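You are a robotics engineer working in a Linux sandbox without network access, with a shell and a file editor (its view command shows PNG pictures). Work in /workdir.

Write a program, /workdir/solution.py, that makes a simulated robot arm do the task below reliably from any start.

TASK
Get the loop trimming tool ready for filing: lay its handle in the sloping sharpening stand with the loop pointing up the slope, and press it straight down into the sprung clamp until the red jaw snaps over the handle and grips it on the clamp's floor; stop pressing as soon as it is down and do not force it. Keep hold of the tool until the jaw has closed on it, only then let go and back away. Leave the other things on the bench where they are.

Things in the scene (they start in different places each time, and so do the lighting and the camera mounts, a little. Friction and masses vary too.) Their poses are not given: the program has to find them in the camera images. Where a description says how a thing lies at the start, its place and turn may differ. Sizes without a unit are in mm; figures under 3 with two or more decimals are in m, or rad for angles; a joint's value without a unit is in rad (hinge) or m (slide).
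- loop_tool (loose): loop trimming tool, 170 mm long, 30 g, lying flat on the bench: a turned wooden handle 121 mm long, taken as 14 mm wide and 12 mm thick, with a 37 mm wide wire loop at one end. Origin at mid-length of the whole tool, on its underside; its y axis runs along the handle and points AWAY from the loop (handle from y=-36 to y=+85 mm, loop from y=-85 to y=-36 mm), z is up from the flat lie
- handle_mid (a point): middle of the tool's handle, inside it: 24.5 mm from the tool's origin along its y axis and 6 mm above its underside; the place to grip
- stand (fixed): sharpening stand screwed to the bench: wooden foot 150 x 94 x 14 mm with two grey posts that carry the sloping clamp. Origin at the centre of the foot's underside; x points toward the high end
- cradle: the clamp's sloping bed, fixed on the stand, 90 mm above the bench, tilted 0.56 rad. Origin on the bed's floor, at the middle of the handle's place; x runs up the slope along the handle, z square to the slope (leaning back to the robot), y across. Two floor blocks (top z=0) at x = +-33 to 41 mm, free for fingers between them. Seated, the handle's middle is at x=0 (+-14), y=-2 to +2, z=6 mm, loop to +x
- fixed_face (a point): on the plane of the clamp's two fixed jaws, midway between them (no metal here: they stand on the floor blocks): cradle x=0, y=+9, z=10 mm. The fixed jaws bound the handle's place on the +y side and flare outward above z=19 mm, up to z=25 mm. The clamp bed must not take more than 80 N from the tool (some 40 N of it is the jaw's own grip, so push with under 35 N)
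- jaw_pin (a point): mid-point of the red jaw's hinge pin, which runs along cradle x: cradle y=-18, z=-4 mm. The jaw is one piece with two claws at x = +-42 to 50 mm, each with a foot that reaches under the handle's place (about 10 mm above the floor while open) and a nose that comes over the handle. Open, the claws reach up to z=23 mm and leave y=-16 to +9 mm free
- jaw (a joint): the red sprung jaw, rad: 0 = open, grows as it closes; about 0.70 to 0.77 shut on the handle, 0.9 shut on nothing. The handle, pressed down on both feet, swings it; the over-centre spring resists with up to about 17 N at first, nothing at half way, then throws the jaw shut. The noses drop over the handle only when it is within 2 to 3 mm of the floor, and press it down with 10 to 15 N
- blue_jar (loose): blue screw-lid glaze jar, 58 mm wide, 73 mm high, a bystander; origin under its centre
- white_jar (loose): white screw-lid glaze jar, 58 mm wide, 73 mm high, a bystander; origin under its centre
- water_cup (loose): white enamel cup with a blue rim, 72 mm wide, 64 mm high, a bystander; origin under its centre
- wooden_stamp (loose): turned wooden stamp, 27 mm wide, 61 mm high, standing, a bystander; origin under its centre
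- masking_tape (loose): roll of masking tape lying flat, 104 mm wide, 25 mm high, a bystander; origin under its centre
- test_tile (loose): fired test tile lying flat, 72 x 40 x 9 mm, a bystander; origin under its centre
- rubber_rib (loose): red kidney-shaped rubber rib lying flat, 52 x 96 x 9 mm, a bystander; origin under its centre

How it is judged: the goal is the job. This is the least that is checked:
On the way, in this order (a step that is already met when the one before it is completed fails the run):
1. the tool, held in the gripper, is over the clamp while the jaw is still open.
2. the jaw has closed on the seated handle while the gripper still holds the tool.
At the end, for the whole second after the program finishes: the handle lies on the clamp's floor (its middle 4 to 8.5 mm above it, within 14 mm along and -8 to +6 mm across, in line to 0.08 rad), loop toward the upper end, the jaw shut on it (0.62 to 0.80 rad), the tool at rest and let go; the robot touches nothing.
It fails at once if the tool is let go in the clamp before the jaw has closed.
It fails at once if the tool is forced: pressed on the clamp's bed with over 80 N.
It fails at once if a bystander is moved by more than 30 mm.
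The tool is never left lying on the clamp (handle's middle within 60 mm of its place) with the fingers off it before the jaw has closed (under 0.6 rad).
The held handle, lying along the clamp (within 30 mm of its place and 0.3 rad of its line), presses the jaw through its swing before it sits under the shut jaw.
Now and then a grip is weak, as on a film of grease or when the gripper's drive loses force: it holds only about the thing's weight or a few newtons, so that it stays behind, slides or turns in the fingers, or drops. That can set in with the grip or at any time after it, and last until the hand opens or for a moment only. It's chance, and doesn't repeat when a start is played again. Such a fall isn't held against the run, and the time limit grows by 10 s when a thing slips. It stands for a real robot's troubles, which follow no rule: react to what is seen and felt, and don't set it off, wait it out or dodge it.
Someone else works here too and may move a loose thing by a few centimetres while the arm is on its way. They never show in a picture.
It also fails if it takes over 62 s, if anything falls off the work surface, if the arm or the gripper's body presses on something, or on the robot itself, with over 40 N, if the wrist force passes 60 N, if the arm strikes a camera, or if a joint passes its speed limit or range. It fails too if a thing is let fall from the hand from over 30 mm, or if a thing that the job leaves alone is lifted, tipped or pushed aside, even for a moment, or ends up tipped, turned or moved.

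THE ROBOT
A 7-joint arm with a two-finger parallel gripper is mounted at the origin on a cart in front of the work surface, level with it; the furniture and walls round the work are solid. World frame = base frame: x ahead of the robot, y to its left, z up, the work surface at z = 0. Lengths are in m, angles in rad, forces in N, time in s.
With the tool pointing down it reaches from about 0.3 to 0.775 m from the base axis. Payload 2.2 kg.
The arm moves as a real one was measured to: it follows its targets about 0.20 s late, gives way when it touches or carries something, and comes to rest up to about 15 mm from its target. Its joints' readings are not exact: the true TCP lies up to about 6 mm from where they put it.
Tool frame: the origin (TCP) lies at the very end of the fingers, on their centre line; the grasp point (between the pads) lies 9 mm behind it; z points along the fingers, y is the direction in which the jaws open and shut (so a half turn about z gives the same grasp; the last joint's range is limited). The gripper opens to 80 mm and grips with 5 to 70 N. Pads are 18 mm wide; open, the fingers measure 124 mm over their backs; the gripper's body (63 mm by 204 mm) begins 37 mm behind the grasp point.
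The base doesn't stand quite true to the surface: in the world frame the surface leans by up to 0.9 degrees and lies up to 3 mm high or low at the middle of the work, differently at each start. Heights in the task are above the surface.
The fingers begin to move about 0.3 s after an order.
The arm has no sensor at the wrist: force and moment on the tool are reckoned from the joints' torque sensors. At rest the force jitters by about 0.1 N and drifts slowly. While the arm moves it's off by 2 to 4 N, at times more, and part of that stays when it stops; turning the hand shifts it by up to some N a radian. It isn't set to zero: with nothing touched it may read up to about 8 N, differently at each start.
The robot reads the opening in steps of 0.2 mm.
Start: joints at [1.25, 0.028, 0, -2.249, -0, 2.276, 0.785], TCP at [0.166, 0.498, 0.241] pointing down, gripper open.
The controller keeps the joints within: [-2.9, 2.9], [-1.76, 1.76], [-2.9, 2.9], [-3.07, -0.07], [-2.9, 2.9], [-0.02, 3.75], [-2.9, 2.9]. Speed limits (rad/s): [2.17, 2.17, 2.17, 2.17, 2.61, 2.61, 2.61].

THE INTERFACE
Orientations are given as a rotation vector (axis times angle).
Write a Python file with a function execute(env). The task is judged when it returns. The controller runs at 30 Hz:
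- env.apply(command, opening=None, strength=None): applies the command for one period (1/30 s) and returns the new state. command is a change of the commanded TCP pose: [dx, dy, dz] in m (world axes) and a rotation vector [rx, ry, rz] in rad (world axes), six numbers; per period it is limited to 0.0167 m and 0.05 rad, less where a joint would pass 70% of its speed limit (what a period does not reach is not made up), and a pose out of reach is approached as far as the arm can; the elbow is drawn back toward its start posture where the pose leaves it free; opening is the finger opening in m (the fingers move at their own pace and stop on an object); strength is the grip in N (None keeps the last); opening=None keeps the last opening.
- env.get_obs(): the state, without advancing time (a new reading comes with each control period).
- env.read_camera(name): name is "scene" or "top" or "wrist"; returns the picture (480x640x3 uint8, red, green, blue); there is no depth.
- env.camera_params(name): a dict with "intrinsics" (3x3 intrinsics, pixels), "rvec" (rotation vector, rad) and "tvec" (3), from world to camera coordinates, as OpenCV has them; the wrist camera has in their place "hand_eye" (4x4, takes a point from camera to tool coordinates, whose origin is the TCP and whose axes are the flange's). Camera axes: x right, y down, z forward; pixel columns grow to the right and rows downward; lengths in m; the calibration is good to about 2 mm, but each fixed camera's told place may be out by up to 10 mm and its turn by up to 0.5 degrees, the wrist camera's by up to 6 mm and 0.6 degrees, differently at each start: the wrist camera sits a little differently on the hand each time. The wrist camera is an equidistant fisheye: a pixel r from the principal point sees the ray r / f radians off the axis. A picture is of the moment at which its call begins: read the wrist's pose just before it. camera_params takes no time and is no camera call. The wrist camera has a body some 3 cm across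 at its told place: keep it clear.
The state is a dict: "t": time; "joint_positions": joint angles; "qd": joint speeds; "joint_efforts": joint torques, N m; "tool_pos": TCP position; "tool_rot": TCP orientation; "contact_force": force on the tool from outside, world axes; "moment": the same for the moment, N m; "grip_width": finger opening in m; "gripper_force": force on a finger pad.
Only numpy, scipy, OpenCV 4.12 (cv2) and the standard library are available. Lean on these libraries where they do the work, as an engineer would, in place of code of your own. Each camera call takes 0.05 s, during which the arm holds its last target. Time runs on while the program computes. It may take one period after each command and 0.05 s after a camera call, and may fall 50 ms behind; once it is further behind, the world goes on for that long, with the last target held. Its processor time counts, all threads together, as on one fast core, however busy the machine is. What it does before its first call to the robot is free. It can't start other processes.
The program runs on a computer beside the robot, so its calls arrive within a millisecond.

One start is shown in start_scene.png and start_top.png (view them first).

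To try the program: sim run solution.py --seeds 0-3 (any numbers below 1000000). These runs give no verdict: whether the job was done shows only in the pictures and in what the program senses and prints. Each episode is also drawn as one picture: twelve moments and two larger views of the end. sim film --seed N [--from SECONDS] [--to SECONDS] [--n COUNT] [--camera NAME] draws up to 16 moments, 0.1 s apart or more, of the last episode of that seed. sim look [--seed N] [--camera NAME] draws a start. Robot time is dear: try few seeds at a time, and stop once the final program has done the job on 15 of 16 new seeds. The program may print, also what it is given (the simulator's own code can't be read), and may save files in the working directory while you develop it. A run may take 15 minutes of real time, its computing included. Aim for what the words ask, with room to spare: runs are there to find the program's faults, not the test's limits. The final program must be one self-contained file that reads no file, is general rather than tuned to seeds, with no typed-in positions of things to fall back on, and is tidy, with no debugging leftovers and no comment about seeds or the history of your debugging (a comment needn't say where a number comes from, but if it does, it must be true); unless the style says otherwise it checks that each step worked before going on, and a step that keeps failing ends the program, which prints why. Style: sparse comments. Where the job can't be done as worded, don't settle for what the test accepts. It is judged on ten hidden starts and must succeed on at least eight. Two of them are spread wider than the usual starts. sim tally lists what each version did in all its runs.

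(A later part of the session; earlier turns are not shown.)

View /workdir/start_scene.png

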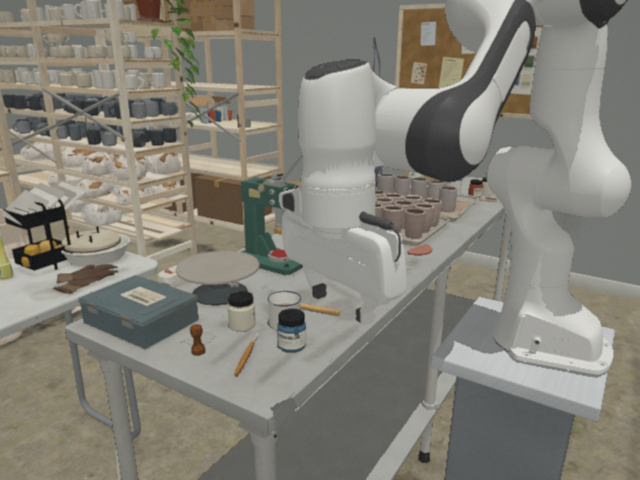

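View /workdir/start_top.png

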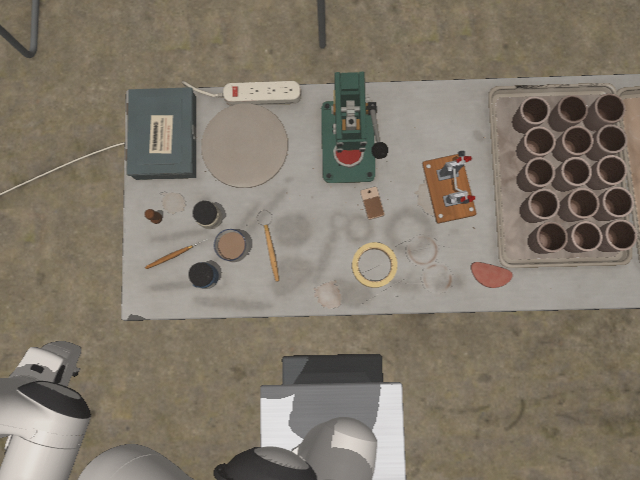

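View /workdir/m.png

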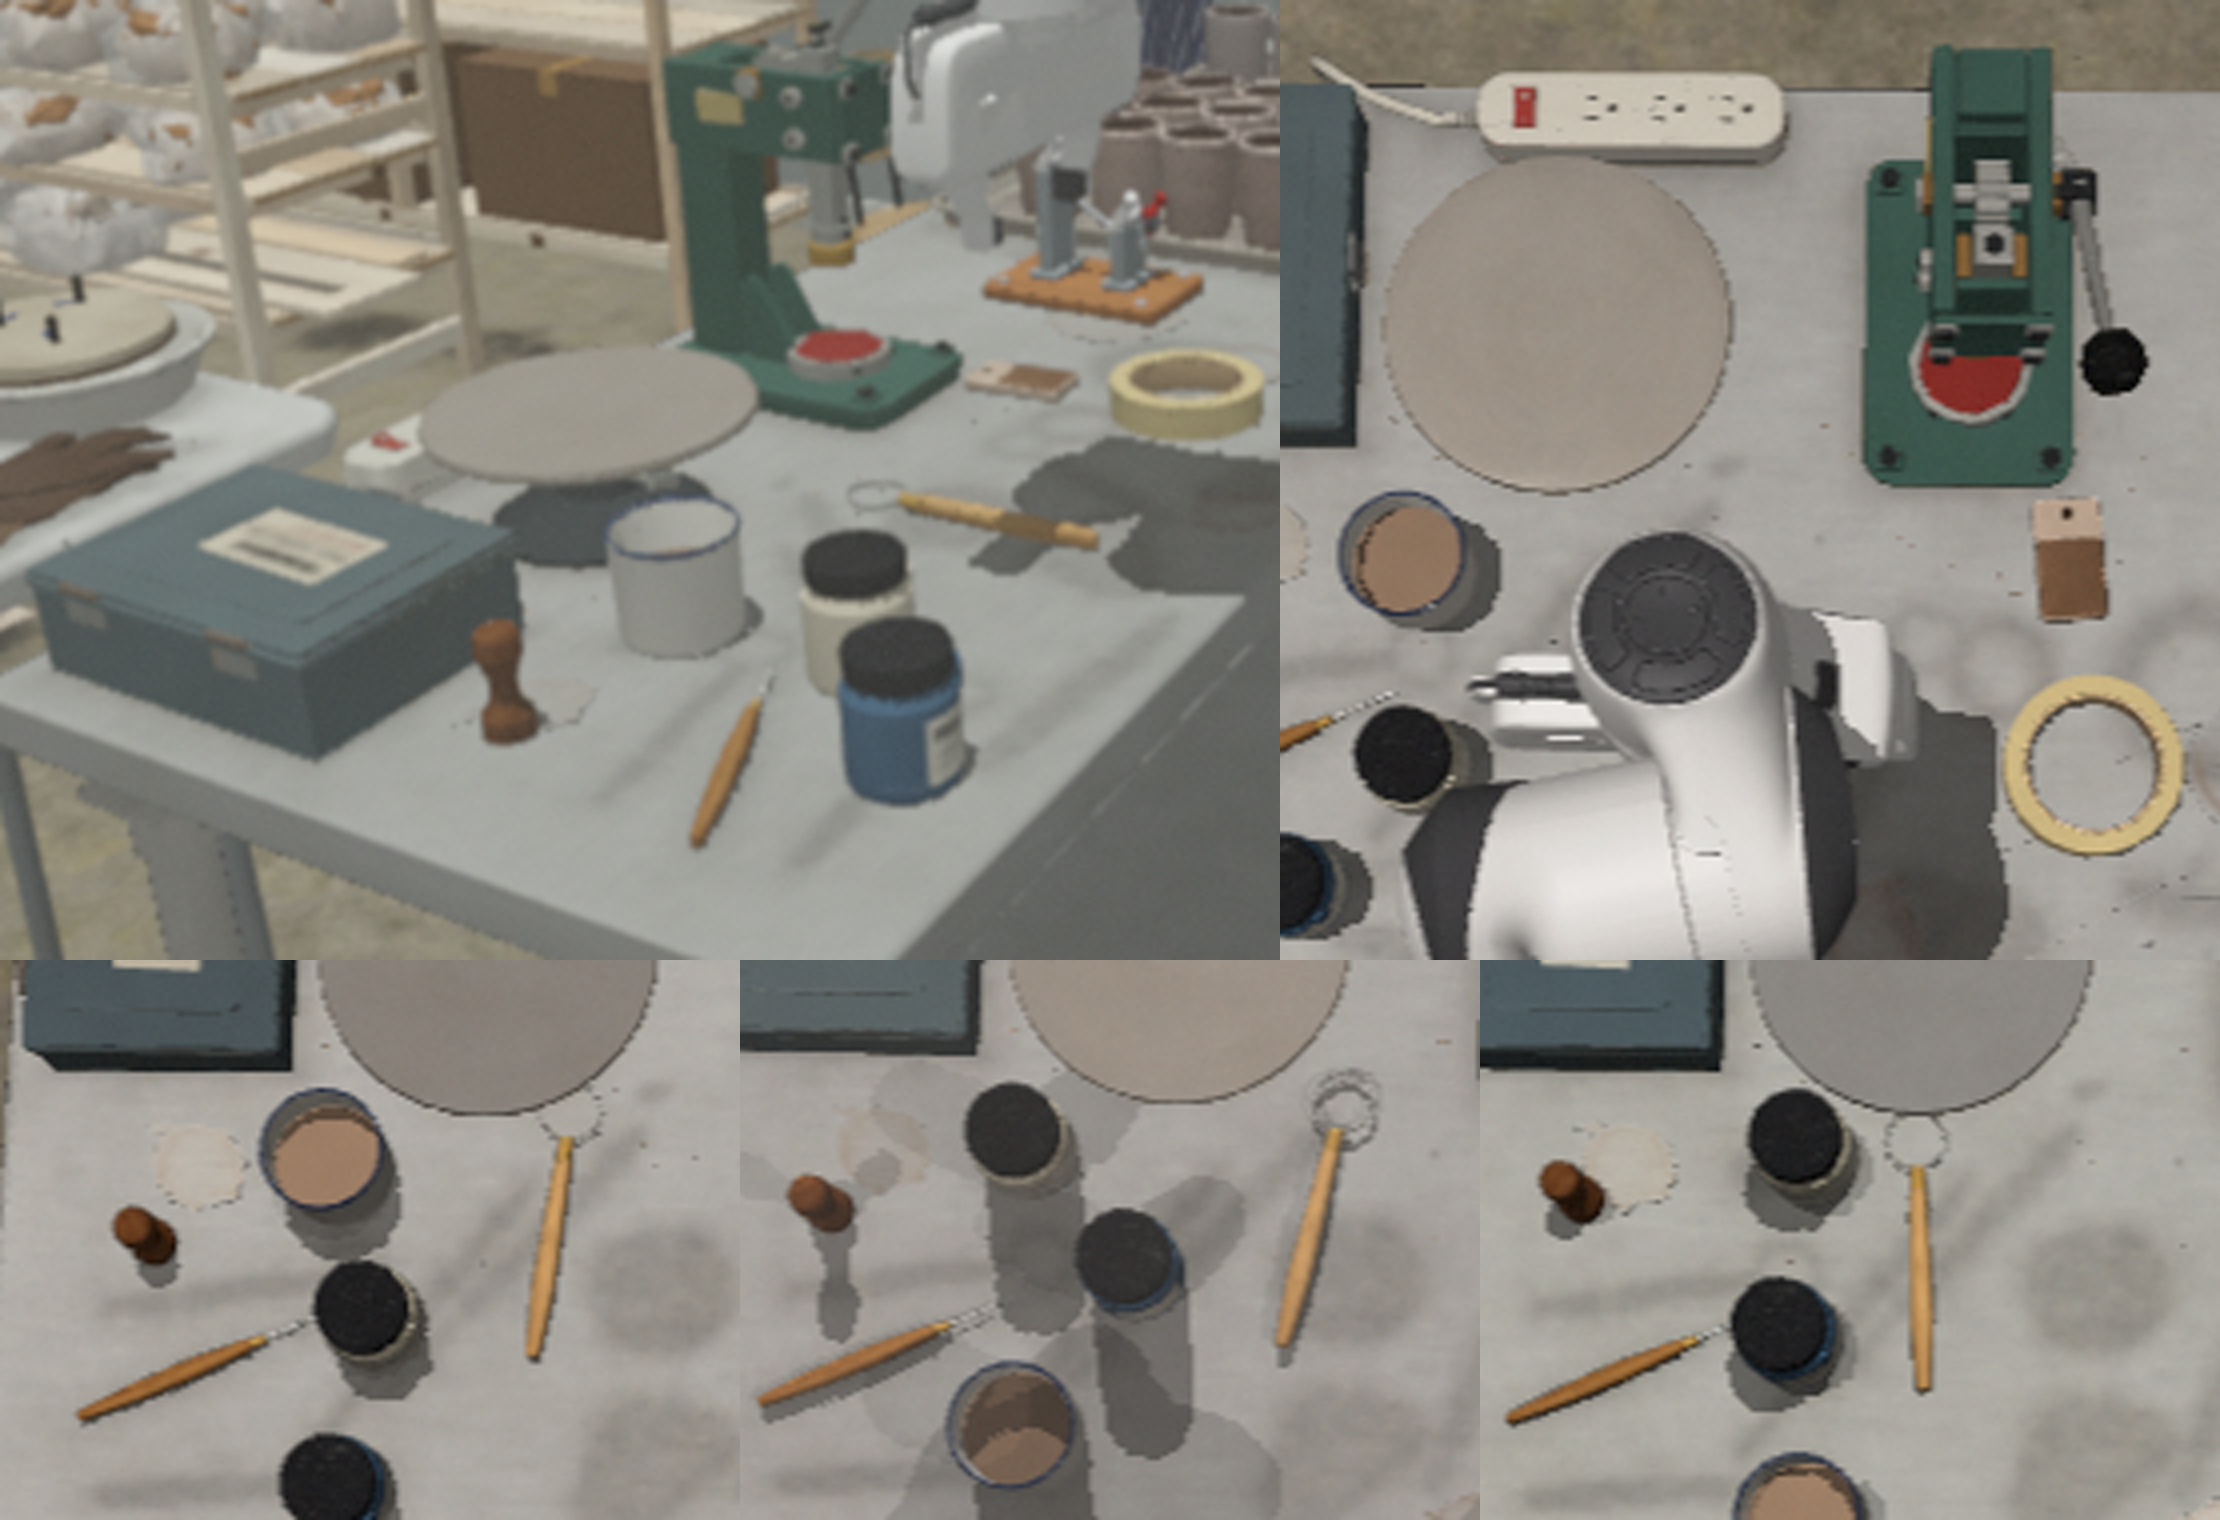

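```bash
cd /workdir; cat > dev/tri.py <<'E'
import cv2,numpy as np,pickle
d=pickle.load(open('d/p1.pkl','rb'))
def P(n):
    p=d['p'][n];return p['intrinsics']@np.c_[cv2.Rodrigues(p['rvec'])[0],p['tvec']]
def tri(s,t):
    X=cv2.triangulatePoints(P('scene'),P('top'),np.array([60+s[0]/4,160+s[1]/4]),np.array([180+(t[0]-1280)/4,70+t[1]/4]));return (X[:3]/X[3]).ravel().round(3)
print('wheel',tri((590,410),(1558,325)));print('lid',tri((855,552),(1403,755)));print('cup',tri((674,526),(1402,552)));print('anvil',tri((840,345),(1970,365)));print('tape',tri((1186,372),(2093,765)));print('presstop',tri((820,30),(1993,243)));print('head',tri((868,70),(1935,310)))
E
python3 dev/tri.py; sim look --seed 4 --camera scene; sim film --seed 0 --from 19 --to 21 --n 1 --camera scene
```

View /workdir/pics/film_2_0.png

```text
wheel [0.689 0.174 0.072]
lid [0.444 0.256 0.072]
cup [0.559 0.26  0.064]
anvil [ 0.677 -0.061  0.028]
tape [ 0.444 -0.129  0.023]
presstop [ 0.676 -0.062  0.25 ]
head [ 0.639 -0.039  0.235]
picture: /workdir/pics/look_35.png
picture: /workdir/pics/part_0_0.png
```

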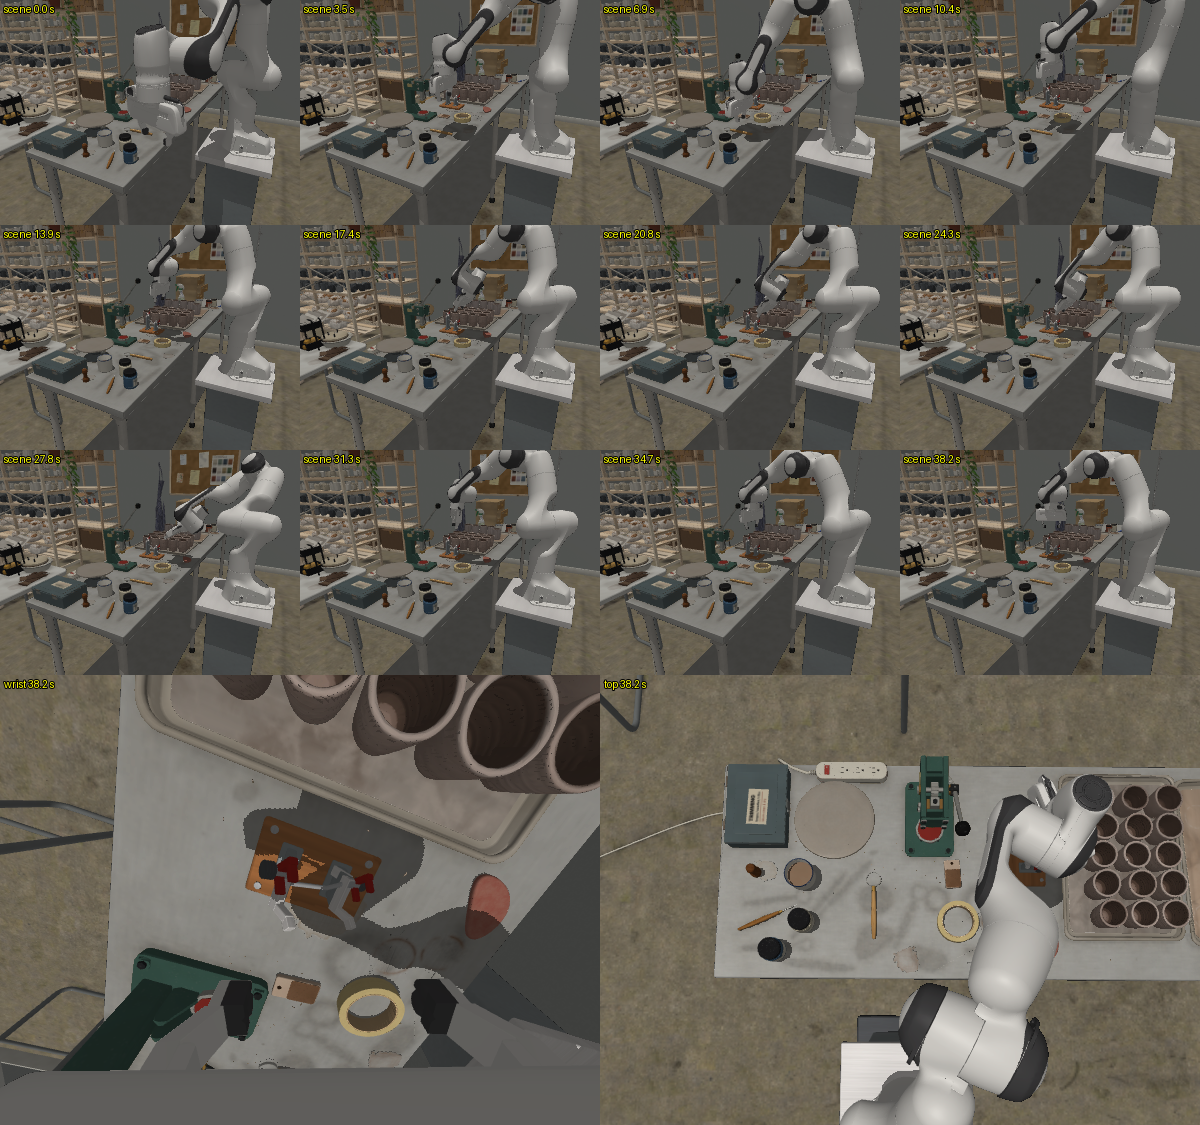

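```bash
cd /workdir; cat > solution.py <<'E'
"""Pick up the loop trimming tool and press its handle into the sprung clamp.

A hand pose is (x, y, z, yaw, pitch); pitch leans the hand back from straight down.
A tool pose on the bench is (x, y, yaw): the handle's middle and the way to the loop.
"""
from collections import deque
from itertools import product

import cv2
import numpy as np
from scipy.interpolate import PchipInterpolator
from scipy.optimize import least_squares
from scipy.spatial.transform import Rotation

RATE = 30
LAG_STEPS = 7
OPEN, GRIP = 0.04, 60.0
PUSH_LIMIT = 28.0
LOOK_Z, HOVER_Z, CARRY_Z, CARRY_REACH = 0.17, 0.03, 0.17, 0.45
CLEARANCE, LEAST_CLEARANCE = 0.010, 0.002
WORKSPACE = (0.22, 0.84), (-0.56, 0.56)

HALF_HANDLE, HANDLE_Z, LOOP_RADIUS = 0.0605, 0.006, 0.018
SLOPE, CRADLE_Z = 0.56, 0.09
JAW_PIN = np.array([0.0, -0.018, -0.004])
CLAW_OUTLINE = 1e-3 * np.array([(-12.6, 3.6), (-3.4, 12.0), (-15.6, 20.9), (-21.7, 23.8),
                                (-34.6, 14.2), (-32.0, 10.6), (-24.5, 2.8)])
PAD_HALF_WIDTH, PAD_THICKNESS, PAD_LENGTH = 0.0087, 0.0095, 0.015
LOW_Z, TAPE_Z, CUP_Z, JAR_Z, WHEEL_Z, TALL_Z = 0.012, 0.026, 0.064, 0.073, 0.072, 0.3
CUP_RADIUS, JAR_RADIUS, WHEEL_RADIUS = 0.036, 0.029, 0.095


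class Failure(Exception):
    """The job cannot go on."""


class Retry(Exception):
    """This attempt did not work; the tool has to be gripped afresh."""


# ---------------------------------------------------------------- geometry

def frame(origin=(0, 0, 0), rotvec=(0, 0, 0)):
    matrix = np.eye(4)
    matrix[:3, :3] = Rotation.from_rotvec(rotvec).as_matrix()
    matrix[:3, 3] = origin
    return matrix


def transform(matrix, points):
    return np.asarray(points) @ matrix[:3, :3].T + matrix[:3, 3]


def flat_frame(pose, z=0.0):
    return frame((pose[0], pose[1], z), (0, 0, pose[2]))


def hand_rotation(pose):
    return Rotation.from_euler("ZYX", [pose[3], -pose[4], np.pi])


def hand_frame(pose):
    return frame(pose[:3], hand_rotation(pose).as_rotvec())


def heading(yaw):
    return np.array([np.cos(yaw), np.sin(yaw)])


def wrap(angle):
    return (angle + np.pi) % (2 * np.pi) - np.pi


def hand_yaw(xy, yaw):
    """The yaw nearest to the wanted one that the last joint can reach above xy."""
    middle = np.arctan2(xy[1], xy[0]) + np.pi / 4
    return middle + np.clip(wrap(yaw - middle), -2.8, 2.8)


def lattice(*axes):
    return np.stack(np.meshgrid(*axes, indexing="ij"), -1).reshape(-1, len(axes))


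def directions(angles):
    return np.stack([np.cos(angles), np.sin(angles)])


def claw_points(end, jaw=0.0):
    points = np.array([(end * x, y, z) for x in (0.042, 0.05) for y, z in CLAW_OUTLINE])
    return transform(frame(JAW_PIN, (jaw, 0, 0)), points - JAW_PIN)


def foot_points():
    corner = (0.071, 0.043) + 0.004 * directions(np.linspace(0, np.pi / 2, 4)).T
    return np.array([(sx * x, sy * y, z) for x, y in corner
                     for sx, sy, z in product((1, -1), (1, -1), (0, 0.014))])


def hand_points(opening):
    """Points on the fingers, the gripper's body and the camera, in tool coordinates."""
    tips = lattice([-0.009, 0.009], [opening / 2, opening / 2 + 0.014], [0])
    backs = lattice([-0.0105, 0.0105], [opening / 2, opening / 2 + 0.022], [-0.02, -0.035])
    body = lattice(np.linspace(-0.0315, 0.0315, 3), np.linspace(-0.102, 0.102, 15), [-0.046, -0.075])
    camera = (0.0815, -0.014, -0.092) + lattice([-0.015, 0.015], [-0.015, 0.015], [0.015])
    fingers = np.vstack([tips, backs])
    return np.vstack([fingers, fingers * (1, -1, 1), body, camera])


CRADLE = frame((0.0016, 0, CRADLE_Z), (0, -SLOPE, 0))
FOOT = foot_points()
TOOL_OUTLINE = np.vstack([lattice(np.linspace(-0.06, 0.06, 9), [-0.007, 0.007], [0]),
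                          lattice([0.07, 0.088, 0.105], [-0.018, 0, 0.018], [0])])
AROUND = directions(np.linspace(0, 2 * np.pi, 24, endpoint=False))


# ---------------------------------------------------------------- vision

class Sheet:
    """A metric raster on the xy plane of a frame; rows run along x, columns along y."""

    def __init__(self, plane, x_range, y_range, step):
        self.plane, self.step = plane, step
        self.xs, self.ys = np.arange(*x_range, step), np.arange(*y_range, step)
        self.shape = len(self.xs), len(self.ys)

    def to_xy(self, cells):
        return np.asarray(cells) * self.step + (self.xs[0], self.ys[0])

    def to_cells(self, xy):
        return np.rint((xy - np.array([self.xs[0], self.ys[0]])) / self.step).astype(int)


class View:
    """A white-balanced picture and the camera that took it."""

    def __init__(self, picture, intrinsics, pose, fisheye):
        sample = picture[::6, ::6]
        hsv = cv2.cvtColor(sample, cv2.COLOR_RGB2HSV)
        greyish = hsv[..., 1] < np.percentile(hsv[..., 1], 35) + 1
        grey = sample[greyish & (hsv[..., 2] >= np.median(hsv[..., 2][greyish]))].mean(0)
        self.rgb = cv2.transform(picture, np.diag(grey.mean() / grey))
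        self.focal, self.centre = intrinsics[0, 0], intrinsics[:2, 2]
        self.pose, self.fisheye = pose, fisheye

    def hsv(self):
        return cv2.cvtColor(cv2.GaussianBlur(self.rgb, (3, 3), 0.7), cv2.COLOR_RGB2HSV)

    def project(self, points):
        local = transform(np.linalg.inv(self.pose), points)
        if not self.fisheye:
            return self.centre + self.focal * local[:, :2] / local[:, 2:]
        off_axis = np.hypot(local[:, :1], local[:, 1:2]) + 1e-9
        return self.centre + self.focal * local[:, :2] * np.arctan2(off_axis, local[:, 2:]) / off_axis

    def rectify(self, sheet):
        pixels = self.project(transform(sheet.plane, lattice(sheet.xs, sheet.ys, [0.0])))
        return cv2.remap(self.rgb, pixels.reshape(*sheet.shape, 2).astype(np.float32), None,
                         cv2.INTER_LINEAR, borderValue=(128, 128, 128))

    def extents(self, points, along):
        """How far the picture of some points reaches along each of the given directions."""
        return (self.project(points) @ along).max(0)

    def silhouette(self, points, margin):
        mask = np.zeros(self.rgb.shape[:2], np.uint8)
        hull = cv2.convexHull(np.rint(self.project(points)).astype(np.int32))
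        cv2.fillConvexPoly(mask, hull, 1)
        cv2.polylines(mask, [hull], True, 1, 2 * margin + 1)
        return mask > 0


def to_hsv(rgb):
    return cv2.cvtColor(rgb, cv2.COLOR_RGB2HSV)


def disc(radius):
    return cv2.getStructuringElement(cv2.MORPH_ELLIPSE, (2 * radius + 1,) * 2)


def despeckle(mask, radius=1):
    return cv2.morphologyEx(mask.astype(np.uint8), cv2.MORPH_OPEN, disc(radius)) > 0


def is_wood(hsv, saturation=85):
    h, s, v = cv2.split(hsv)
    return (h >= 8) & (v > 20) & (((h <= 20) & (s > saturation)) | ((h <= 26) & (s > 155)))


def is_red(hsv):
    h, s, _ = cv2.split(hsv)
    return despeckle(((h < 6) | (h > 172)) & (s > 150))


def blobs(mask, least=1):
    """The (row, column) cells of each connected part of a mask, largest first."""
    _, labels, stats, _ = cv2.connectedComponentsWithStats(mask.astype(np.uint8))
    found = []
    for label in 1 + np.argsort(-stats[1:, 4]):
        x, y, w, h, area = stats[label]
        if area >= least:
            found.append(np.argwhere(labels[y:y + h, x:x + w] == label) + (y, x))
    return found


def mask_extents(mask, along):
    return (np.argwhere(mask)[:, ::-1] @ along).max(0) + 0.5


def loop_score(view, tool):
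    """How clearly a thin ring shows just beyond the handle's forward end."""
    sheet = Sheet(flat_frame(tool, HANDLE_Z), (0.05, 0.115), (-0.03, 0.03), 0.001)
    grey = cv2.cvtColor(view.rectify(sheet), cv2.COLOR_RGB2GRAY)
    smooth = cv2.medianBlur(grey, 9)
    lines = cv2.dilate(np.minimum(cv2.absdiff(grey, smooth) / (smooth + 10.0), 0.15), disc(1))
    ring = directions(np.linspace(-2.5, 2.5, 30)).T
    scores = []
    for centre in lattice(HALF_HANDLE + LOOP_RADIUS + np.linspace(-0.003, 0.006, 7), [-0.002, 0, 0.002]):
        on, inside = (lines[tuple(sheet.to_cells(centre + radius * ring).T)]
                      for radius in (LOOP_RADIUS, LOOP_RADIUS / 2))
        scores.append(np.sqrt(on).mean() - np.sqrt(inside).mean())
    return max(scores)


def find_handles(view, sheet):
    """Every handle-like stick, each way round, as (loop score, tool pose), best first."""
    found = []
    for cells in blobs(is_wood(to_hsv(view.rectify(sheet))), 0.0007 / sheet.step ** 2):
        xy = sheet.to_xy(cells)
        mean = xy.mean(0)
        axes = np.linalg.eigh(np.cov(xy.T))[1]
        local = (xy - mean) @ axes
        width, length = np.ptp(local, axis=0)
        if 0.1 < length < 0.14 and width < 0.022:
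            middle = mean + axes[:, 1] * (local[:, 1].max() + local[:, 1].min()) / 2
            for axis in (axes[:, 1], -axes[:, 1]):
                tool = np.r_[middle, np.arctan2(axis[1], axis[0])]
                found.append((loop_score(view, tool), tool))
    return sorted(found, key=lambda entry: -entry[0])


def find_stand(view):
    """The stand's foot in the top view, turned so that the red claws lie on its -y side."""
    sheet = Sheet(frame((0, 0, 0.014)), *WORKSPACE, 0.002)
    hsv = to_hsv(view.rectify(sheet))
    for saturation in (130, 100, 150):
        for cells in blobs(is_wood(hsv, saturation), 1000):
            centre, (a, b), angle = cv2.minAreaRect(sheet.to_xy(cells).astype(np.float32))
            if abs(max(a, b) - 0.15) < 0.02 and abs(min(a, b) - 0.094) < 0.02:
                yaw = np.radians(angle) + (np.pi / 2 if b > a else 0)
                if heading(yaw) @ centre < 0:
                    yaw += np.pi
                return np.r_[centre, wrap(yaw)]
    raise Failure("the stand is not in the top camera's picture")


def fit_stand(view, guess, hidden):
    """Fit the outlines of the foot and of the open claws; gives the cradle's frame."""
    hsv = view.hsv()
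    wood, red = despeckle(is_wood(hsv, 140)) & ~hidden, is_red(hsv)
    parts = [FOOT] + [transform(CRADLE, claw_points(end)) for end in (1, -1)]

    def placed(x):
        return flat_frame(guess) @ frame(x[:3] * 1e-3, x[3:] * 1e-3)

    def misfit(x, seen):
        outline = [view.extents(transform(placed(x), part), AROUND) - extents
                   for part, extents in zip(parts, seen)]
        return np.concatenate(outline + [x / (40, 40, 8, 15, 15, 200)])

    x = np.zeros(6)
    stages = ((60, 1, "soft_l1", 2), (25, 3, "cauchy", 3), (6, 3, "cauchy", 1), (4, 3, "cauchy", 0.7))
    for margin, count, loss, scale in stages:
        seen = []
        for part, colour in zip(parts[:count], (wood, red, red)):
            mask = colour & view.silhouette(transform(placed(x), part), margin)
            if mask.sum() < 150:
                return None
            seen.append(mask_extents(mask, AROUND) if count > 1
                        else (blobs(mask)[0][:, ::-1] @ AROUND).max(0))
        x = least_squares(misfit, x, args=(seen,), loss=loss, f_scale=scale, max_nfev=15, ftol=1e-4).x
    errors = np.median(np.abs(misfit(x, seen)[:-6]).reshape(3, -1), axis=1)
    return placed(x) @ CRADLE if errors.max() < 2 else None


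def jaw_angle(view, cradle):
    """The jaw's angle, from how far the upper claw reaches out to the -y side."""
    angles = np.linspace(-0.1, 1.0, 45)
    claws = [transform(cradle, claw_points(1, -angle)) for angle in angles]
    red = is_red(view.hsv()) & view.silhouette(np.vstack(claws[::11]), 15)
    if red.sum() < 150:
        return 0.0
    rightward = directions(np.array([0.0]))
    reach = np.array([view.extents(claw, rightward)[0] for claw in claws])
    return angles[np.abs(reach - mask_extents(red, rightward)[0]).argmin()]


def handle_in_hand(view, hand):
    """(loop-side end's x, sideways offset, near width, far width) in tool coordinates."""
    sheet = Sheet(hand @ frame((0, 0, -HANDLE_Z)), (0.012, 0.085), (-0.014, 0.014), 0.00025)
    parts = blobs(is_wood(to_hsv(cv2.GaussianBlur(view.rectify(sheet), (5, 5), 1))), 3000)
    if not parts:
        return None
    x, y = sheet.to_xy(parts[0]).T
    end = np.percentile(x, 99.5)
    near, far = x < 0.024, x > end - 0.018
    if not near.any():
        return None
    return np.array([end, y[near].mean(), near.sum() * sheet.step ** 2 / 0.012,
                     far.sum() * sheet.step ** 2 / 0.018])


def calibrate_hand_eye(views, told, opening):
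    """Correct the wrist camera's place with the dark pads, which stand still in its pictures."""
    view = views[0]
    view.pose = told
    pads, seen = [], []
    for side in (-1, 1):
        pad = lattice([-PAD_HALF_WIDTH, PAD_HALF_WIDTH],
                      side * (opening / 2 + np.array([0, PAD_THICKNESS])), [-PAD_LENGTH, 0])
        mask = view.silhouette(pad, 35)
        core = view.silhouette(pad, 1)
        for other in views:
            value = cv2.GaussianBlur(other.rgb.max(2), (5, 5), 0)
            mask &= value < 1.4 * np.percentile(value[core], 25) + 4
        parts = blobs(despeckle(mask, 2), 1500)
        if not parts:
            raise Failure("the finger pads are not in the wrist camera's picture")
        angles = np.radians([-100, -90, -80, -60, -45, -20, 0, 80, 90, 100])
        along = directions(angles) * [[side], [1]]
        pads.append((pad[(pad[:, 0] > 0) | (np.abs(pad[:, 1]) < opening / 2 + 0.001)], along))
        seen.append((parts[0][:, ::-1] @ along).max(0) + 0.5)

    def misfit(shift):
        return np.concatenate([view.extents(pad - shift * 1e-3, along) - extents
                               for (pad, along), extents in zip(pads, seen)] + [shift / 5])

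    return frame(least_squares(misfit, np.zeros(3), loss="soft_l1").x * 1e-3) @ told


# ---------------------------------------------------------------- obstacles and planning

def find_rounds(view, x_range, y_range, with_wheel):
    """Jars, cup and banding wheel as (x, y, radius, height)."""
    step = 0.002

    def ring(inner, outer):
        axis = np.arange(-int(outer / step), int(outer / step) + 1) * step
        radii = np.hypot(*np.meshgrid(axis, axis))
        kernel = ((radii >= inner) & (radii <= outer)).astype(np.float32)
        return kernel / kernel.sum()

    def rectified(z):
        sheet = Sheet(frame((0, 0, z)), x_range, y_range, step)
        return sheet, view.rectify(sheet).astype(np.float32)

    def peaks(score, least, radius, z):
        best = (score == cv2.dilate(score, np.ones((21, 21), np.uint8))) & (score > least)
        return [(*xy, radius, z) for xy in sheet.to_xy(np.argwhere(best))]

    sheet, rgb = rectified(JAR_Z)
    value = rgb.max(2)
    dark = (value < 0.42 * np.percentile(value, 75)).astype(np.float32)
    shade = np.log(value + 8)
    contrast = cv2.filter2D(shade, -1, ring(0.028, 0.034)) - cv2.filter2D(shade, -1, ring(0, 0.024))
    found = peaks(contrast * (cv2.filter2D(dark, -1, ring(0, 0.022)) > 0.9), 0.35, JAR_RADIUS, JAR_Z)
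    if with_wheel:
        edges = np.hypot(cv2.Sobel(shade, -1, 1, 0), cv2.Sobel(shade, -1, 0, 1)).clip(0, 0.4)
        score = (cv2.filter2D(edges, -1, ring(WHEEL_RADIUS - step, WHEEL_RADIUS + step))
                 - cv2.filter2D(edges, -1, ring(0, WHEEL_RADIUS - 4 * step)))
        found += peaks(score, max(0.15, 0.999 * score.max()), WHEEL_RADIUS, WHEEL_Z)

    sheet, rgb = rectified(CUP_Z)
    blue = ((rgb[..., 2] - rgb[..., 0]) / (rgb.sum(2) + 20)).clip(0, 0.08)
    score = (cv2.filter2D(blue, -1, ring(CUP_RADIUS - 0.003, CUP_RADIUS + 0.001))
             - cv2.filter2D(blue, -1, ring(0, CUP_RADIUS - 0.008)))
    return found + peaks(score, max(0.015, 0.999 * score.max()), CUP_RADIUS, CUP_Z)


def find_coloured(view, tool):
    """Bench points under coloured things other than the tool, by the things' height."""
    sheet = Sheet(frame((0, 0, LOW_Z)), *WORKSPACE, 0.002)
    h, s, v = cv2.split(to_hsv(view.rectify(sheet)))
    coloured = despeckle(s > 55)
    own = transform(flat_frame(tool), lattice([-0.066, 0.066], [-0.012, 0.012], [0]))
    coloured = cv2.fillConvexPoly(coloured.astype(np.uint8),
                                  cv2.convexHull(sheet.to_cells(own[:, :2])[:, ::-1].astype(np.int32)), 0) > 0
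    masks = {LOW_Z: coloured,
             TAPE_Z: despeckle(coloured & (h > 20) & (h < 36)),
             TALL_Z: despeckle(coloured & (h > 65) & (h < 90), 3)}
    points = {z: sheet.to_xy(np.argwhere(mask)) for z, mask in masks.items()}
    stamps = [cells for cells in blobs(despeckle((s > 130) & (h > 4) & (h < 16), 3), 60)
              if np.ptp(cells, axis=0).max() * sheet.step < 0.044 and len(cells) < 280]
    points[CUP_Z] = sheet.to_xy(np.vstack(stamps + [np.empty((0, 2))]))
    return points


class Obstacles:
    """Distance maps of what stands on the bench, one for each height."""

    def __init__(self, points, rounds):
        self.sheet = sheet = Sheet(frame(), *WORKSPACE, 0.002)
        free = {z: np.ones(sheet.shape, np.uint8) for z in {*points, *(r[3] for r in rounds)}}
        for z, xy in points.items():
            free[z][self.cells(xy)] = 0
        for x, y, radius, z in rounds:
            row, column = sheet.to_cells(np.array([x, y]))
            cv2.circle(free[z], (int(column), int(row)), round(radius / sheet.step), 0, -1)
        self.maps = {z: cv2.distanceTransform(mask, cv2.DIST_L2, 5) * sheet.step for z, mask in free.items()}

    def cells(self, xy):
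        return tuple(self.sheet.to_cells(xy).clip(0, np.array(self.sheet.shape) - 1).T)

    def clearance(self, points):
        cells = self.cells(points[:, :2])
        return min(np.hypot(distance[cells], np.maximum(points[:, 2] - z, 0)).min()
                   for z, distance in self.maps.items())


def grasp_pose(tool, shift, z):
    return np.r_[tool[:2] + shift * heading(tool[2]), z, hand_yaw(tool, tool[2]), 0.0]


def plan_grasp(tool, obstacles):
    """The best place along the handle to grip, as (clearance, shift)."""
    hand = hand_points(OPEN)
    options = [(obstacles.clearance(transform(hand_frame(grasp_pose(tool, shift, 0.0)), hand)), shift)
               for shift in (0.0, -0.008, 0.008)]
    return max(options, key=lambda option: min(option[0], 1.5 * CLEARANCE))


def plan_sweep(tool, obstacles):
    """A sideways push with both fingertips that leaves room to grip: (clearance, start, travel)."""
    hand = hand_points(0.07)
    best, best_merit = None, -np.inf
    for side, distance in product((1, -1), (0.03, 0.05, 0.07, 0.09, 0.11)):
        way = heading(tool[2] + side * np.pi / 2)
        path = np.linspace(0, distance, 6)[:, None, None] * np.r_[way, 0]
        if obstacles.clearance((transform(flat_frame(tool), TOOL_OUTLINE) + path[2:]).reshape(-1, 3)) < 0.012:
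            continue
        room = plan_grasp(tool + np.r_[distance * way, 0], obstacles)[0]
        for facing, lean, shift, gap in product((1, -1), (0.15, 0.4), (0, -0.015, -0.035), (0.025, 0.02)):
            yaw = tool[2] - facing * side * np.pi / 2
            xy = tool[:2] + shift * heading(tool[2]) - gap * way
            if abs(wrap(hand_yaw(xy, yaw) - yaw)) > 1e-6:
                continue
            start = np.r_[xy, 0.003 + PAD_HALF_WIDTH * np.sin(lean), hand_yaw(xy, yaw), facing * lean]
            points = transform(hand_frame(start), hand)
            clearance = obstacles.clearance(np.vstack([*(points + path), points + (0, 0, 0.03)]))
            merit = (4 * min(clearance, 1.5 * CLEARANCE) + min(room, 2.5 * CLEARANCE)
                     - 0.05 * distance + 0.2 * shift + 0.5 * gap - 0.001 * abs(start[3] - 0.8))
            if merit > best_merit:
                best_merit, best = merit, (clearance, start, (distance + gap - 0.016) * way)
    return best


# ---------------------------------------------------------------- arm

class Arm:
    """Follows hand poses and learns the offset by which the arm misses its target."""

    def __init__(self, env):
        self.env = env
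        self.obs = env.get_obs()
        self.sent_position = np.array(self.obs["tool_pos"])
        self.sent_rotation = Rotation.from_rotvec(self.obs["tool_rot"])
        yaw, pitch, _ = self.sent_rotation.as_euler("ZYX")
        self.pose = np.r_[self.sent_position, yaw, -pitch]
        self.history = deque([self.pose], LAG_STEPS)
        self.offset = np.zeros(6)
        self.opening, self.strength = 0.08, GRIP

    @property
    def position(self):
        return np.array(self.obs["tool_pos"])

    @property
    def force(self):
        return np.array(self.obs["contact_force"])

    @property
    def width(self):
        return self.obs["grip_width"]

    def error(self, pose):
        turn = hand_rotation(pose) * Rotation.from_rotvec(self.obs["tool_rot"]).inv()
        return np.r_[pose[:3] - self.position, turn.as_rotvec()]

    def step(self, pose, gain=0.0, yielding=()):
        """One control period; no offset is learnt along the yielding directions."""
        self.pose = np.array(pose, float)
        self.history.append(self.pose)
        if gain:
            error = self.error(self.history[0])
            for axis in yielding:
                error[:3] -= axis * (axis @ error[:3])
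            self.offset += gain * error.clip(-0.02, 0.02)
        position = self.pose[:3] + self.offset[:3]
        rotation = Rotation.from_rotvec(self.offset[3:]) * hand_rotation(self.pose)
        command = np.r_[position - self.sent_position, (rotation * self.sent_rotation.inv()).as_rotvec()]
        self.obs = self.env.apply(command, opening=self.opening, strength=self.strength)
        self.sent_position, self.sent_rotation = position, rotation

    def hold(self, seconds):
        for _ in range(round(seconds * RATE)):
            self.step(self.pose)

    def move(self, *poses, speed=0.3, watch=None):
        path = np.array([self.pose, *poses])
        legs = np.diff(path, axis=0)
        times = np.maximum(np.linalg.norm(legs[:, :3], axis=1) / speed, np.linalg.norm(legs[:, 3:], axis=1) / 0.85)
        knots = np.r_[0, np.cumsum(times + 1e-3)]
        curve = PchipInterpolator(knots / knots[-1], path)
        count = round((knots[-1] * 1.15 + 0.25) * RATE)
        for phase in np.arange(1, count + 1) / count:
            self.step(curve(phase * phase * (3 - 2 * phase)))
            if watch:
                watch()

    def settle(self, tolerance=0.0015, timeout=1.5):
        self.hold(0.25)
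        steady = 0
        for _ in range(round(timeout * RATE)):
            self.step(self.pose, 0.08)
            error = self.error(self.pose)
            close = np.linalg.norm(error[:3]) < tolerance and np.linalg.norm(error[3:]) < 8 * tolerance
            steady = steady + 1 if close else 0
            if steady >= 4:
                return

    def wait_for_fingers(self):
        self.hold(0.45)
        for _ in range(2 * RATE):
            before = self.width
            self.hold(0.1)
            if abs(self.width - before) < 0.0005:
                return

    def descend_to_bench(self, speed=0.03):
        """Go down until the bench is felt; gives the TCP's height there."""
        down = np.array([0, 0, -speed / RATE, 0, 0])
        forces = deque([self.force[2]], 15)
        while self.pose[2] > -0.04:
            self.step(self.pose + down, 0.06, [np.array([0, 0, 1.0])])
            if self.force[2] - np.median(forces) > 5:
                self.pose[2] = self.position[2]
                return self.position[2]
            if self.position[2] > 0.012:
                forces.append(self.force[2])
        raise Failure("the bench was not felt under the fingers")


# ---------------------------------------------------------------- the job

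class Job:
    def __init__(self, env):
        self.env = env
        self.arm = Arm(env)
        self.home = self.arm.pose.copy()
        wrist = env.camera_params("wrist")
        self.intrinsics, self.hand_eye = np.array(wrist["intrinsics"]), np.array(wrist["hand_eye"])
        self.calibrated = False
        self.bench_z = 0.0
        self.stand = self.cradle = self.tool = None

    def look(self):
        obs = self.env.get_obs()
        self.hand = frame(obs["tool_pos"], obs["tool_rot"])
        return View(self.env.read_camera("wrist"), self.intrinsics, self.hand @ self.hand_eye, True)

    def survey(self):
        """Read the top camera; gives the places where the tool may lie, likeliest first."""
        params = self.env.camera_params("top")
        pose = np.linalg.inv(frame(params["tvec"], params["rvec"]))
        top = View(self.env.read_camera("top"), np.array(params["intrinsics"]), pose, False)
        if self.stand is None:
            self.stand = find_stand(top)
        self.top, self.top_rounds = top, find_rounds(top, *WORKSPACE, True)
        places = []
        for _, tool in find_handles(top, Sheet(frame((0, 0, HANDLE_Z)), *WORKSPACE, 0.002)):
            if all(np.linalg.norm(tool[:2] - other[:2]) > 0.01 for other in places):
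                places.append(tool)
        return places

    def spot_tool(self, view, near, reach=0.16):
        sheet = Sheet(flat_frame(near, self.bench_z + HANDLE_Z), (-reach, reach), (-reach, reach), 0.001)
        local = Sheet(frame((0, 0, self.bench_z + HANDLE_Z)),
                      (near[0] - reach, near[0] + reach), (near[1] - reach, near[1] + reach), 0.001)
        found = find_handles(view, local)
        print('   spot', [(round(s, 2), t.round(4)) for s, t in found])
        return found[0][1] if found and found[0][0] > 0.08 else None

    def look_for_tool(self, near):
        """Go above a place and find the tool there with the wrist camera."""
        arm = self.arm
        first = None if self.calibrated else self.look()
        bearing = np.arctan2(near[1], near[0])
        yaw = bearing + np.clip(wrap(near[2] - bearing), -0.7, 0.7)
        goal = np.r_[near[:2] - 0.03 * heading(yaw), LOOK_Z, yaw, 0]
        arm.move(np.r_[arm.pose[:2], max(arm.pose[2], 0.12), arm.pose[3:]], goal, speed=0.35)
        arm.hold(0.35)
        if first is not None:
            told = self.hand_eye
            self.hand_eye = calibrate_hand_eye([first, self.look()], told, arm.width)
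            print('   handeye', (self.hand_eye - told)[:3, 3] * 1e3)
            self.calibrated = True
        self.view = self.look()
        return self.spot_tool(self.view, near)

    def locate_tool(self):
        """Search with the top camera, the arm out of its way, and confirm with the wrist."""
        for self.top_tool in self.survey():
            self.tool = self.look_for_tool(self.top_tool)
            if self.tool is not None:
                self.top_points = find_coloured(self.top, self.top_tool)
                self.top_error = self.tool[:2] - self.top_tool[:2]
                return
        raise Failure("the loop tool is not to be seen lying free on the bench")

    def map_obstacles(self):
        """Merge what the wrist camera sees now with the top view, shifted to agree with it."""
        x, y = self.tool[:2]
        seen = find_rounds(self.view, (x - 0.16, x + 0.16), (y - 0.22, y + 0.22), False)
        errors = [np.subtract(a[:2], b[:2]) for a, b in product(seen, self.top_rounds) if a[2:] == b[2:]]
        errors = [error for error in errors + [self.top_error] if np.linalg.norm(error) < 0.028]
        error = np.median(errors, axis=0) if errors else np.zeros(2)
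        rounds = [(*(error + old[:2]), *old[2:]) for old in self.top_rounds + [(*self.stand[:2], 0.08, TALL_Z)]]
        rounds = seen + [old for old in rounds
                         if all(np.hypot(old[0] - new[0], old[1] - new[1]) > 0.012 for new in seen)]
        print('   obst', np.round(seen, 3).tolist(), np.round(errors, 4).tolist())
        self.top_shift = error
        return Obstacles({z: xy + error for z, xy in self.top_points.items()}, rounds)

    def sweep(self, start, travel):
        """Push the tool sideways, away from the tall things beside it."""
        arm = self.arm
        arm.opening = 0.07
        arm.move(np.r_[start[:2], 0.12, start[3:]], np.r_[start[:2], HOVER_Z, start[3:]])
        arm.settle()
        now = self.spot_tool(self.look(), self.tool)
        if now is None or np.linalg.norm(now[:2] - self.tool[:2]) < 0.01:
            height = arm.descend_to_bench() + 0.004
            arm.move(np.r_[start[:2], height, start[3:]])
            arm.settle(0.002, 0.4)
            for _ in range(30):
                arm.step(arm.pose + np.r_[travel / 30, 0, 0, 0], 0.06, np.eye(3)[:2])
            arm.hold(0.25)
            self.tool = self.tool + np.r_[travel, 0]
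            arm.move(arm.pose + np.r_[-0.008 * travel / np.linalg.norm(travel), 0.02, 0, 0])

    def approach(self):
        """Bring the open fingers just above the handle, making room first if need be."""
        arm = self.arm
        sweeps = 0
        for _ in range(6):
            obstacles = self.map_obstacles()
            clearance, shift = plan_grasp(self.tool, obstacles)
            sweep = plan_sweep(self.tool, obstacles) if clearance < CLEARANCE and sweeps < 3 else None
            print(round(arm.obs['t'], 1), 'plan', self.tool, clearance, shift, sweep)
            if sweep and sweep[0] > max(clearance, LEAST_CLEARANCE):
                sweeps += 1
                self.sweep(*sweep[1:])
            elif clearance < LEAST_CLEARANCE:
                raise Failure("there is no room to reach the tool without touching something else")
            else:
                arm.opening = OPEN
                arm.move(grasp_pose(self.tool, shift, 0.1), grasp_pose(self.tool, shift, 0.045))
                arm.settle(0.003, 0.6)
                now = self.spot_tool(self.look(), self.tool, 0.11)
                if now is not None and np.linalg.norm((now - self.tool)[:2]) < 0.008 \
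                        and abs(wrap(now[2] - self.tool[2])) < 0.08:
                    self.tool, self.obstacles = now, obstacles
                    arm.move(grasp_pose(now, shift, 0.025))
                    arm.settle(0.002, 0.6)
                    now = self.spot_tool(self.look(), self.tool, 0.11)
                    if now is None or np.linalg.norm((now - self.tool)[:2]) < 0.006:
                        return
            self.find_again()
        raise Failure("the tool could not be approached")

    def find_again(self):
        self.tool = self.look_for_tool(self.tool)
        if self.tool is None:
            self.arm.move(np.r_[self.home[:3], 0.6, 0], speed=0.4)
            self.arm.hold(0.2)
            self.locate_tool()

    def grip(self):
        arm = self.arm
        self.bench_z = arm.descend_to_bench()
        arm.pose[2] += 0.0005
        arm.opening, arm.strength = 0.0, GRIP
        arm.wait_for_fingers()
        self.pick_pose = arm.pose.copy()
        self.held = handle_in_hand(self.look(), self.hand)
        self.held_width = arm.width
        print(round(arm.obs['t'], 1), 'grip', self.bench_z, arm.width, arm.obs['gripper_force'], self.held)
        if not 0.009 < arm.width < 0.018 or self.held is None or abs(self.held[0] - HALF_HANDLE) > 0.016:
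            raise Retry("the fingers missed the handle's middle")

    def feel_grip(self):
        if self.arm.width < self.held_width - 0.004:
            raise Retry("the tool has left the fingers")

    def check_grip(self, view):
        self.feel_grip()
        now = handle_in_hand(view, self.hand)
        print('   held', None if now is None else (now - self.held) * 1e3, self.arm.obs['gripper_force'])
        if now is None or np.any(np.abs(now - self.held) > (0.004, 0.002, 0.0008, 0.001)):
            raise Retry("the tool has slipped in the fingers")

    def lift_poses(self):
        """Up and back along the handle, so that the loop leaves any overhang."""
        pose = self.pick_pose
        back = np.r_[-0.04 * heading(pose[3]), 0.045, 0, 0]
        points = transform(hand_frame(pose + back), np.vstack([hand_points(0.014), TOOL_OUTLINE[:18]]))
        if self.obstacles.clearance(points) < CLEARANCE:
            back[:2] = 0
        return pose + (0, 0, 0.03, 0, 0), pose + back, np.r_[(pose + back)[:2], 0.11, pose[3:]]

    def carry_poses(self):
        """Round the near side of the bench, clear of the tall things at the back."""
        poses = []
        for xy, yaw, pitch in ((self.pick_pose[:2], self.pick_pose[3], 0.1), (self.stand[:2], self.stand[2], SLOPE)):
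            poses.append(np.r_[xy * min(CARRY_REACH / np.linalg.norm(xy), 0.9), CARRY_Z, yaw, pitch])
        return poses

    def cradle_pose(self, cradle, x, y, z):
        """The hand pose that puts the middle of the handle's underside at a place in the cradle."""
        along = cradle[:3, 0]
        position = transform(cradle, (x + HALF_HANDLE - self.held[0], y, z))
        return np.r_[position, np.arctan2(along[1], along[0]), np.arcsin(along[2])]

    def carry(self):
        arm = self.arm
        lift = self.lift_poses()
        arm.move(lift[0], watch=self.feel_grip)
        arm.hold(0.2)
        self.check_grip(self.look())
        guess = self.stand + np.r_[self.top_shift, 0]
        route = [*lift[1:], *self.carry_poses()]
        for x, y in ((-0.02, -0.055), (-0.035, -0.07), (-0.01, -0.045)):
            self.place = "air"
            arm.move(*route, self.cradle_pose(flat_frame(guess) @ CRADLE, x, y, 0.08), watch=self.feel_grip)
            route = []
            arm.hold(0.5)
            view = self.look()
            self.check_grip(view)
            own = lattice([-0.06, 0.065], [-0.008, 0.008], [-0.012, 0])
            self.cradle = fit_stand(view, guess, view.silhouette(transform(self.hand, own), 4))
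            print(round(arm.obs['t'], 1), 'cradle', guess, None if self.cradle is None else (self.cradle[:3, 3], Rotation.from_matrix(self.cradle[:3, :3]).as_euler('ZYX')))
            if self.cradle is not None:
                return
        self.lay_down()
        raise Failure("the open clamp could not be made out")

    def depth(self):
        return transform(np.linalg.inv(self.cradle), self.arm.position)[2]

    def press(self):
        """Lower the handle onto the claws' feet and press until the jaw snaps."""
        arm, cradle = self.arm, self.cradle
        across, normal = cradle[:3, 1], cradle[:3, 2]
        arm.move(*(self.cradle_pose(cradle, 0, -0.0015, z) for z in (0.065, 0.04)), speed=0.2, watch=self.feel_grip)
        arm.settle(0.001)
        self.place = "clamp"
        rest = deque([arm.force], 8)
        peak = 0.0
        for count in range(6 * RATE):
            free = self.depth() > 0.016
            if free:
                rest.append(arm.force)
            push = (arm.force - np.mean(rest, axis=0)) @ normal
            peak = max(peak, push)
            print('   P', round(arm.obs['t'], 2), (transform(np.linalg.inv(cradle), arm.position) * 1e3).round(1), ((arm.force - np.mean(rest, axis=0)) @ cradle[:3, :3]).round(1), round(transform(np.linalg.inv(cradle), arm.pose[:3])[2] * 1e3, 1), arm.width, arm.obs['gripper_force'])
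            if push > PUSH_LIMIT or self.depth() < -0.007:
                break
            if self.depth() < 0.006 and count % 3 == 0:
                angle = jaw_angle(self.look(), cradle)
                print('   jaw', angle)
                if angle > 0.55:
                    break
            arm.step(arm.pose - np.r_[normal, 0, 0] * 0.018 / RATE, 0.06, [normal] if free else [normal, across])
        arm.pose[:3] += normal * ((arm.position - arm.pose[:3]) @ normal - 0.001)
        arm.hold(0.5)
        angle = jaw_angle(self.look(), cradle)
        print(round(arm.obs['t'], 1), 'pressed', peak, angle, transform(np.linalg.inv(cradle), arm.position), (arm.force - np.mean(rest, axis=0)) @ cradle[:3, :3])
        if angle < 0.55:
            raise Retry("the jaw did not close")

    def release(self):
        arm = self.arm
        arm.opening = 0.032
        arm.wait_for_fingers()
        arm.move(arm.pose + np.r_[0.08 * self.cradle[:3, 2], 0, 0], speed=0.12)
        arm.hold(0.4)
        print('final jaw', jaw_angle(self.look(), self.cradle))

    def lay_down(self):
        """Take a tool that is still in the fingers back to where it lay, and let go there."""
        arm = self.arm
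        if self.place == "clamp":
            arm.move(arm.pose + np.r_[0.075 * self.cradle[:3, 2], 0, 0], speed=0.08)
        if arm.width > 0.006 and self.place != "bench":
            route = self.carry_poses()[::-1] if self.place == "clamp" or arm.pose[4] > 0.3 else []
            arm.move(*route, *self.lift_poses()[::-1])
        if arm.width > 0.006 and arm.pose[2] > 0.015:
            arm.strength = 10.0
            arm.settle(0.003, 0.4)
            arm.descend_to_bench()
            arm.hold(0.2)
        arm.opening, arm.strength = OPEN, GRIP
        if arm.pose[2] < 0.05:
            arm.wait_for_fingers()

    def run(self):
        self.locate_tool()
        for _ in range(4):
            self.place = "bench"
            self.approach()
            try:
                self.grip()
                self.carry()
                self.press()
            except Retry as trouble:
                print(f"{trouble}: gripping it afresh")
                self.lay_down()
                self.find_again()
            else:
                self.release()
                return
        raise Failure("the tool could not be brought into the clamp")


def execute(env):
    try:
        Job(env).run()
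    except Failure as failure:
        print(f"Stopped: {failure}.")
    else:
        print("Done: the jaw is shut on the handle.")
E
cat > dev/t1.py <<'E'
import sys;sys.path.insert(0,'/workdir')
from solution import *
import pickle,time
np.set_printoptions(precision=3,suppress=True,linewidth=170)
d=pickle.load(open('d/p1.pkl','rb'));p=d['p']['top'];out=[]
for i in range(32):
    t0=time.time()
    v=View(cv2.imread(f'd/top/{i}.png')[...,::-1].copy(),p['intrinsics'],np.linalg.inv(frame(p['tvec'],p['rvec'])),False)
    st=find_stand(v);H=find_handles(v,Sheet(frame((0,0,.006)),*WORKSPACE,.002));R=find_rounds(v,*WORKSPACE,True);tool=H[0][1]
    pts=find_coloured(v,tool);ob=Obstacles(pts,R+[(*st[:2],.08,.3)]);g=plan_grasp(tool,ob);t1=time.time();sw=plan_sweep(tool,ob) if g[0]<.01 else None
    print(i,st,tool,np.array([h[0] for h in H]),len(R),np.array(g),sw,round(t1-t0,2),round(time.time()-t1,2))
    J=v.rectify(Sheet(frame((0,0,.07)),*WORKSPACE,.002))[...,::-1].copy()
    for z,m in ob.maps.items():
        cs,_=cv2.findContours((m==0).astype('uint8'),cv2.RETR_LIST,cv2.CHAIN_APPROX_NONE)
        cv2.drawContours(J,cs,-1,{.012:(255,255,255),.026:(0,255,255),.064:(255,0,0),.073:(0,0,255),.072:(0,255,0),.3:(255,0,255)}[z],1)
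    out.append(J[::-1,::-1][:,40:500])
cv2.imwrite('m.png',np.vstack([np.hstack(out[k:k+4]) for k in range(0,16,4)]))
cv2.imwrite('m2.png',np.vstack([np.hstack(out[k:k+4]) for k in range(16,32,4)]))
w=d['p']['wrist'];V=[View(I,w['intrinsics'],frame(o['tool_pos'],o['tool_rot'])@w['hand_eye'],True) for o,I in d['shots']]
he=calibrate_hand_eye([V[0],V[1]],w['hand_eye'],.0806);print((he-w['hand_eye'])[:3,3]*1e3)
V=[View(I,w['intrinsics'],frame(o['tool_pos'],o['tool_rot'])@he,True) for o,I in d['shots']]
print(find_rounds(V[1],(.32,.64),(-.14,.3),False));print(find_handles(V[1],Sheet(frame((0,0,.006)),(.3,.7),(-.1,.3),.001)))
for v in V[7:13]:
    t0=time.time();c=fit_stand(v,np.array([.605,-.29,0.05]),np.zeros((480,640),bool));print(c if c is None else (c[:3,3]*1e3,Rotation.from_matrix(c[:3,:3]).as_euler('ZYX'),jaw_angle(v,c)),time.time()-t0)
E
python3 dev/t1.py
```

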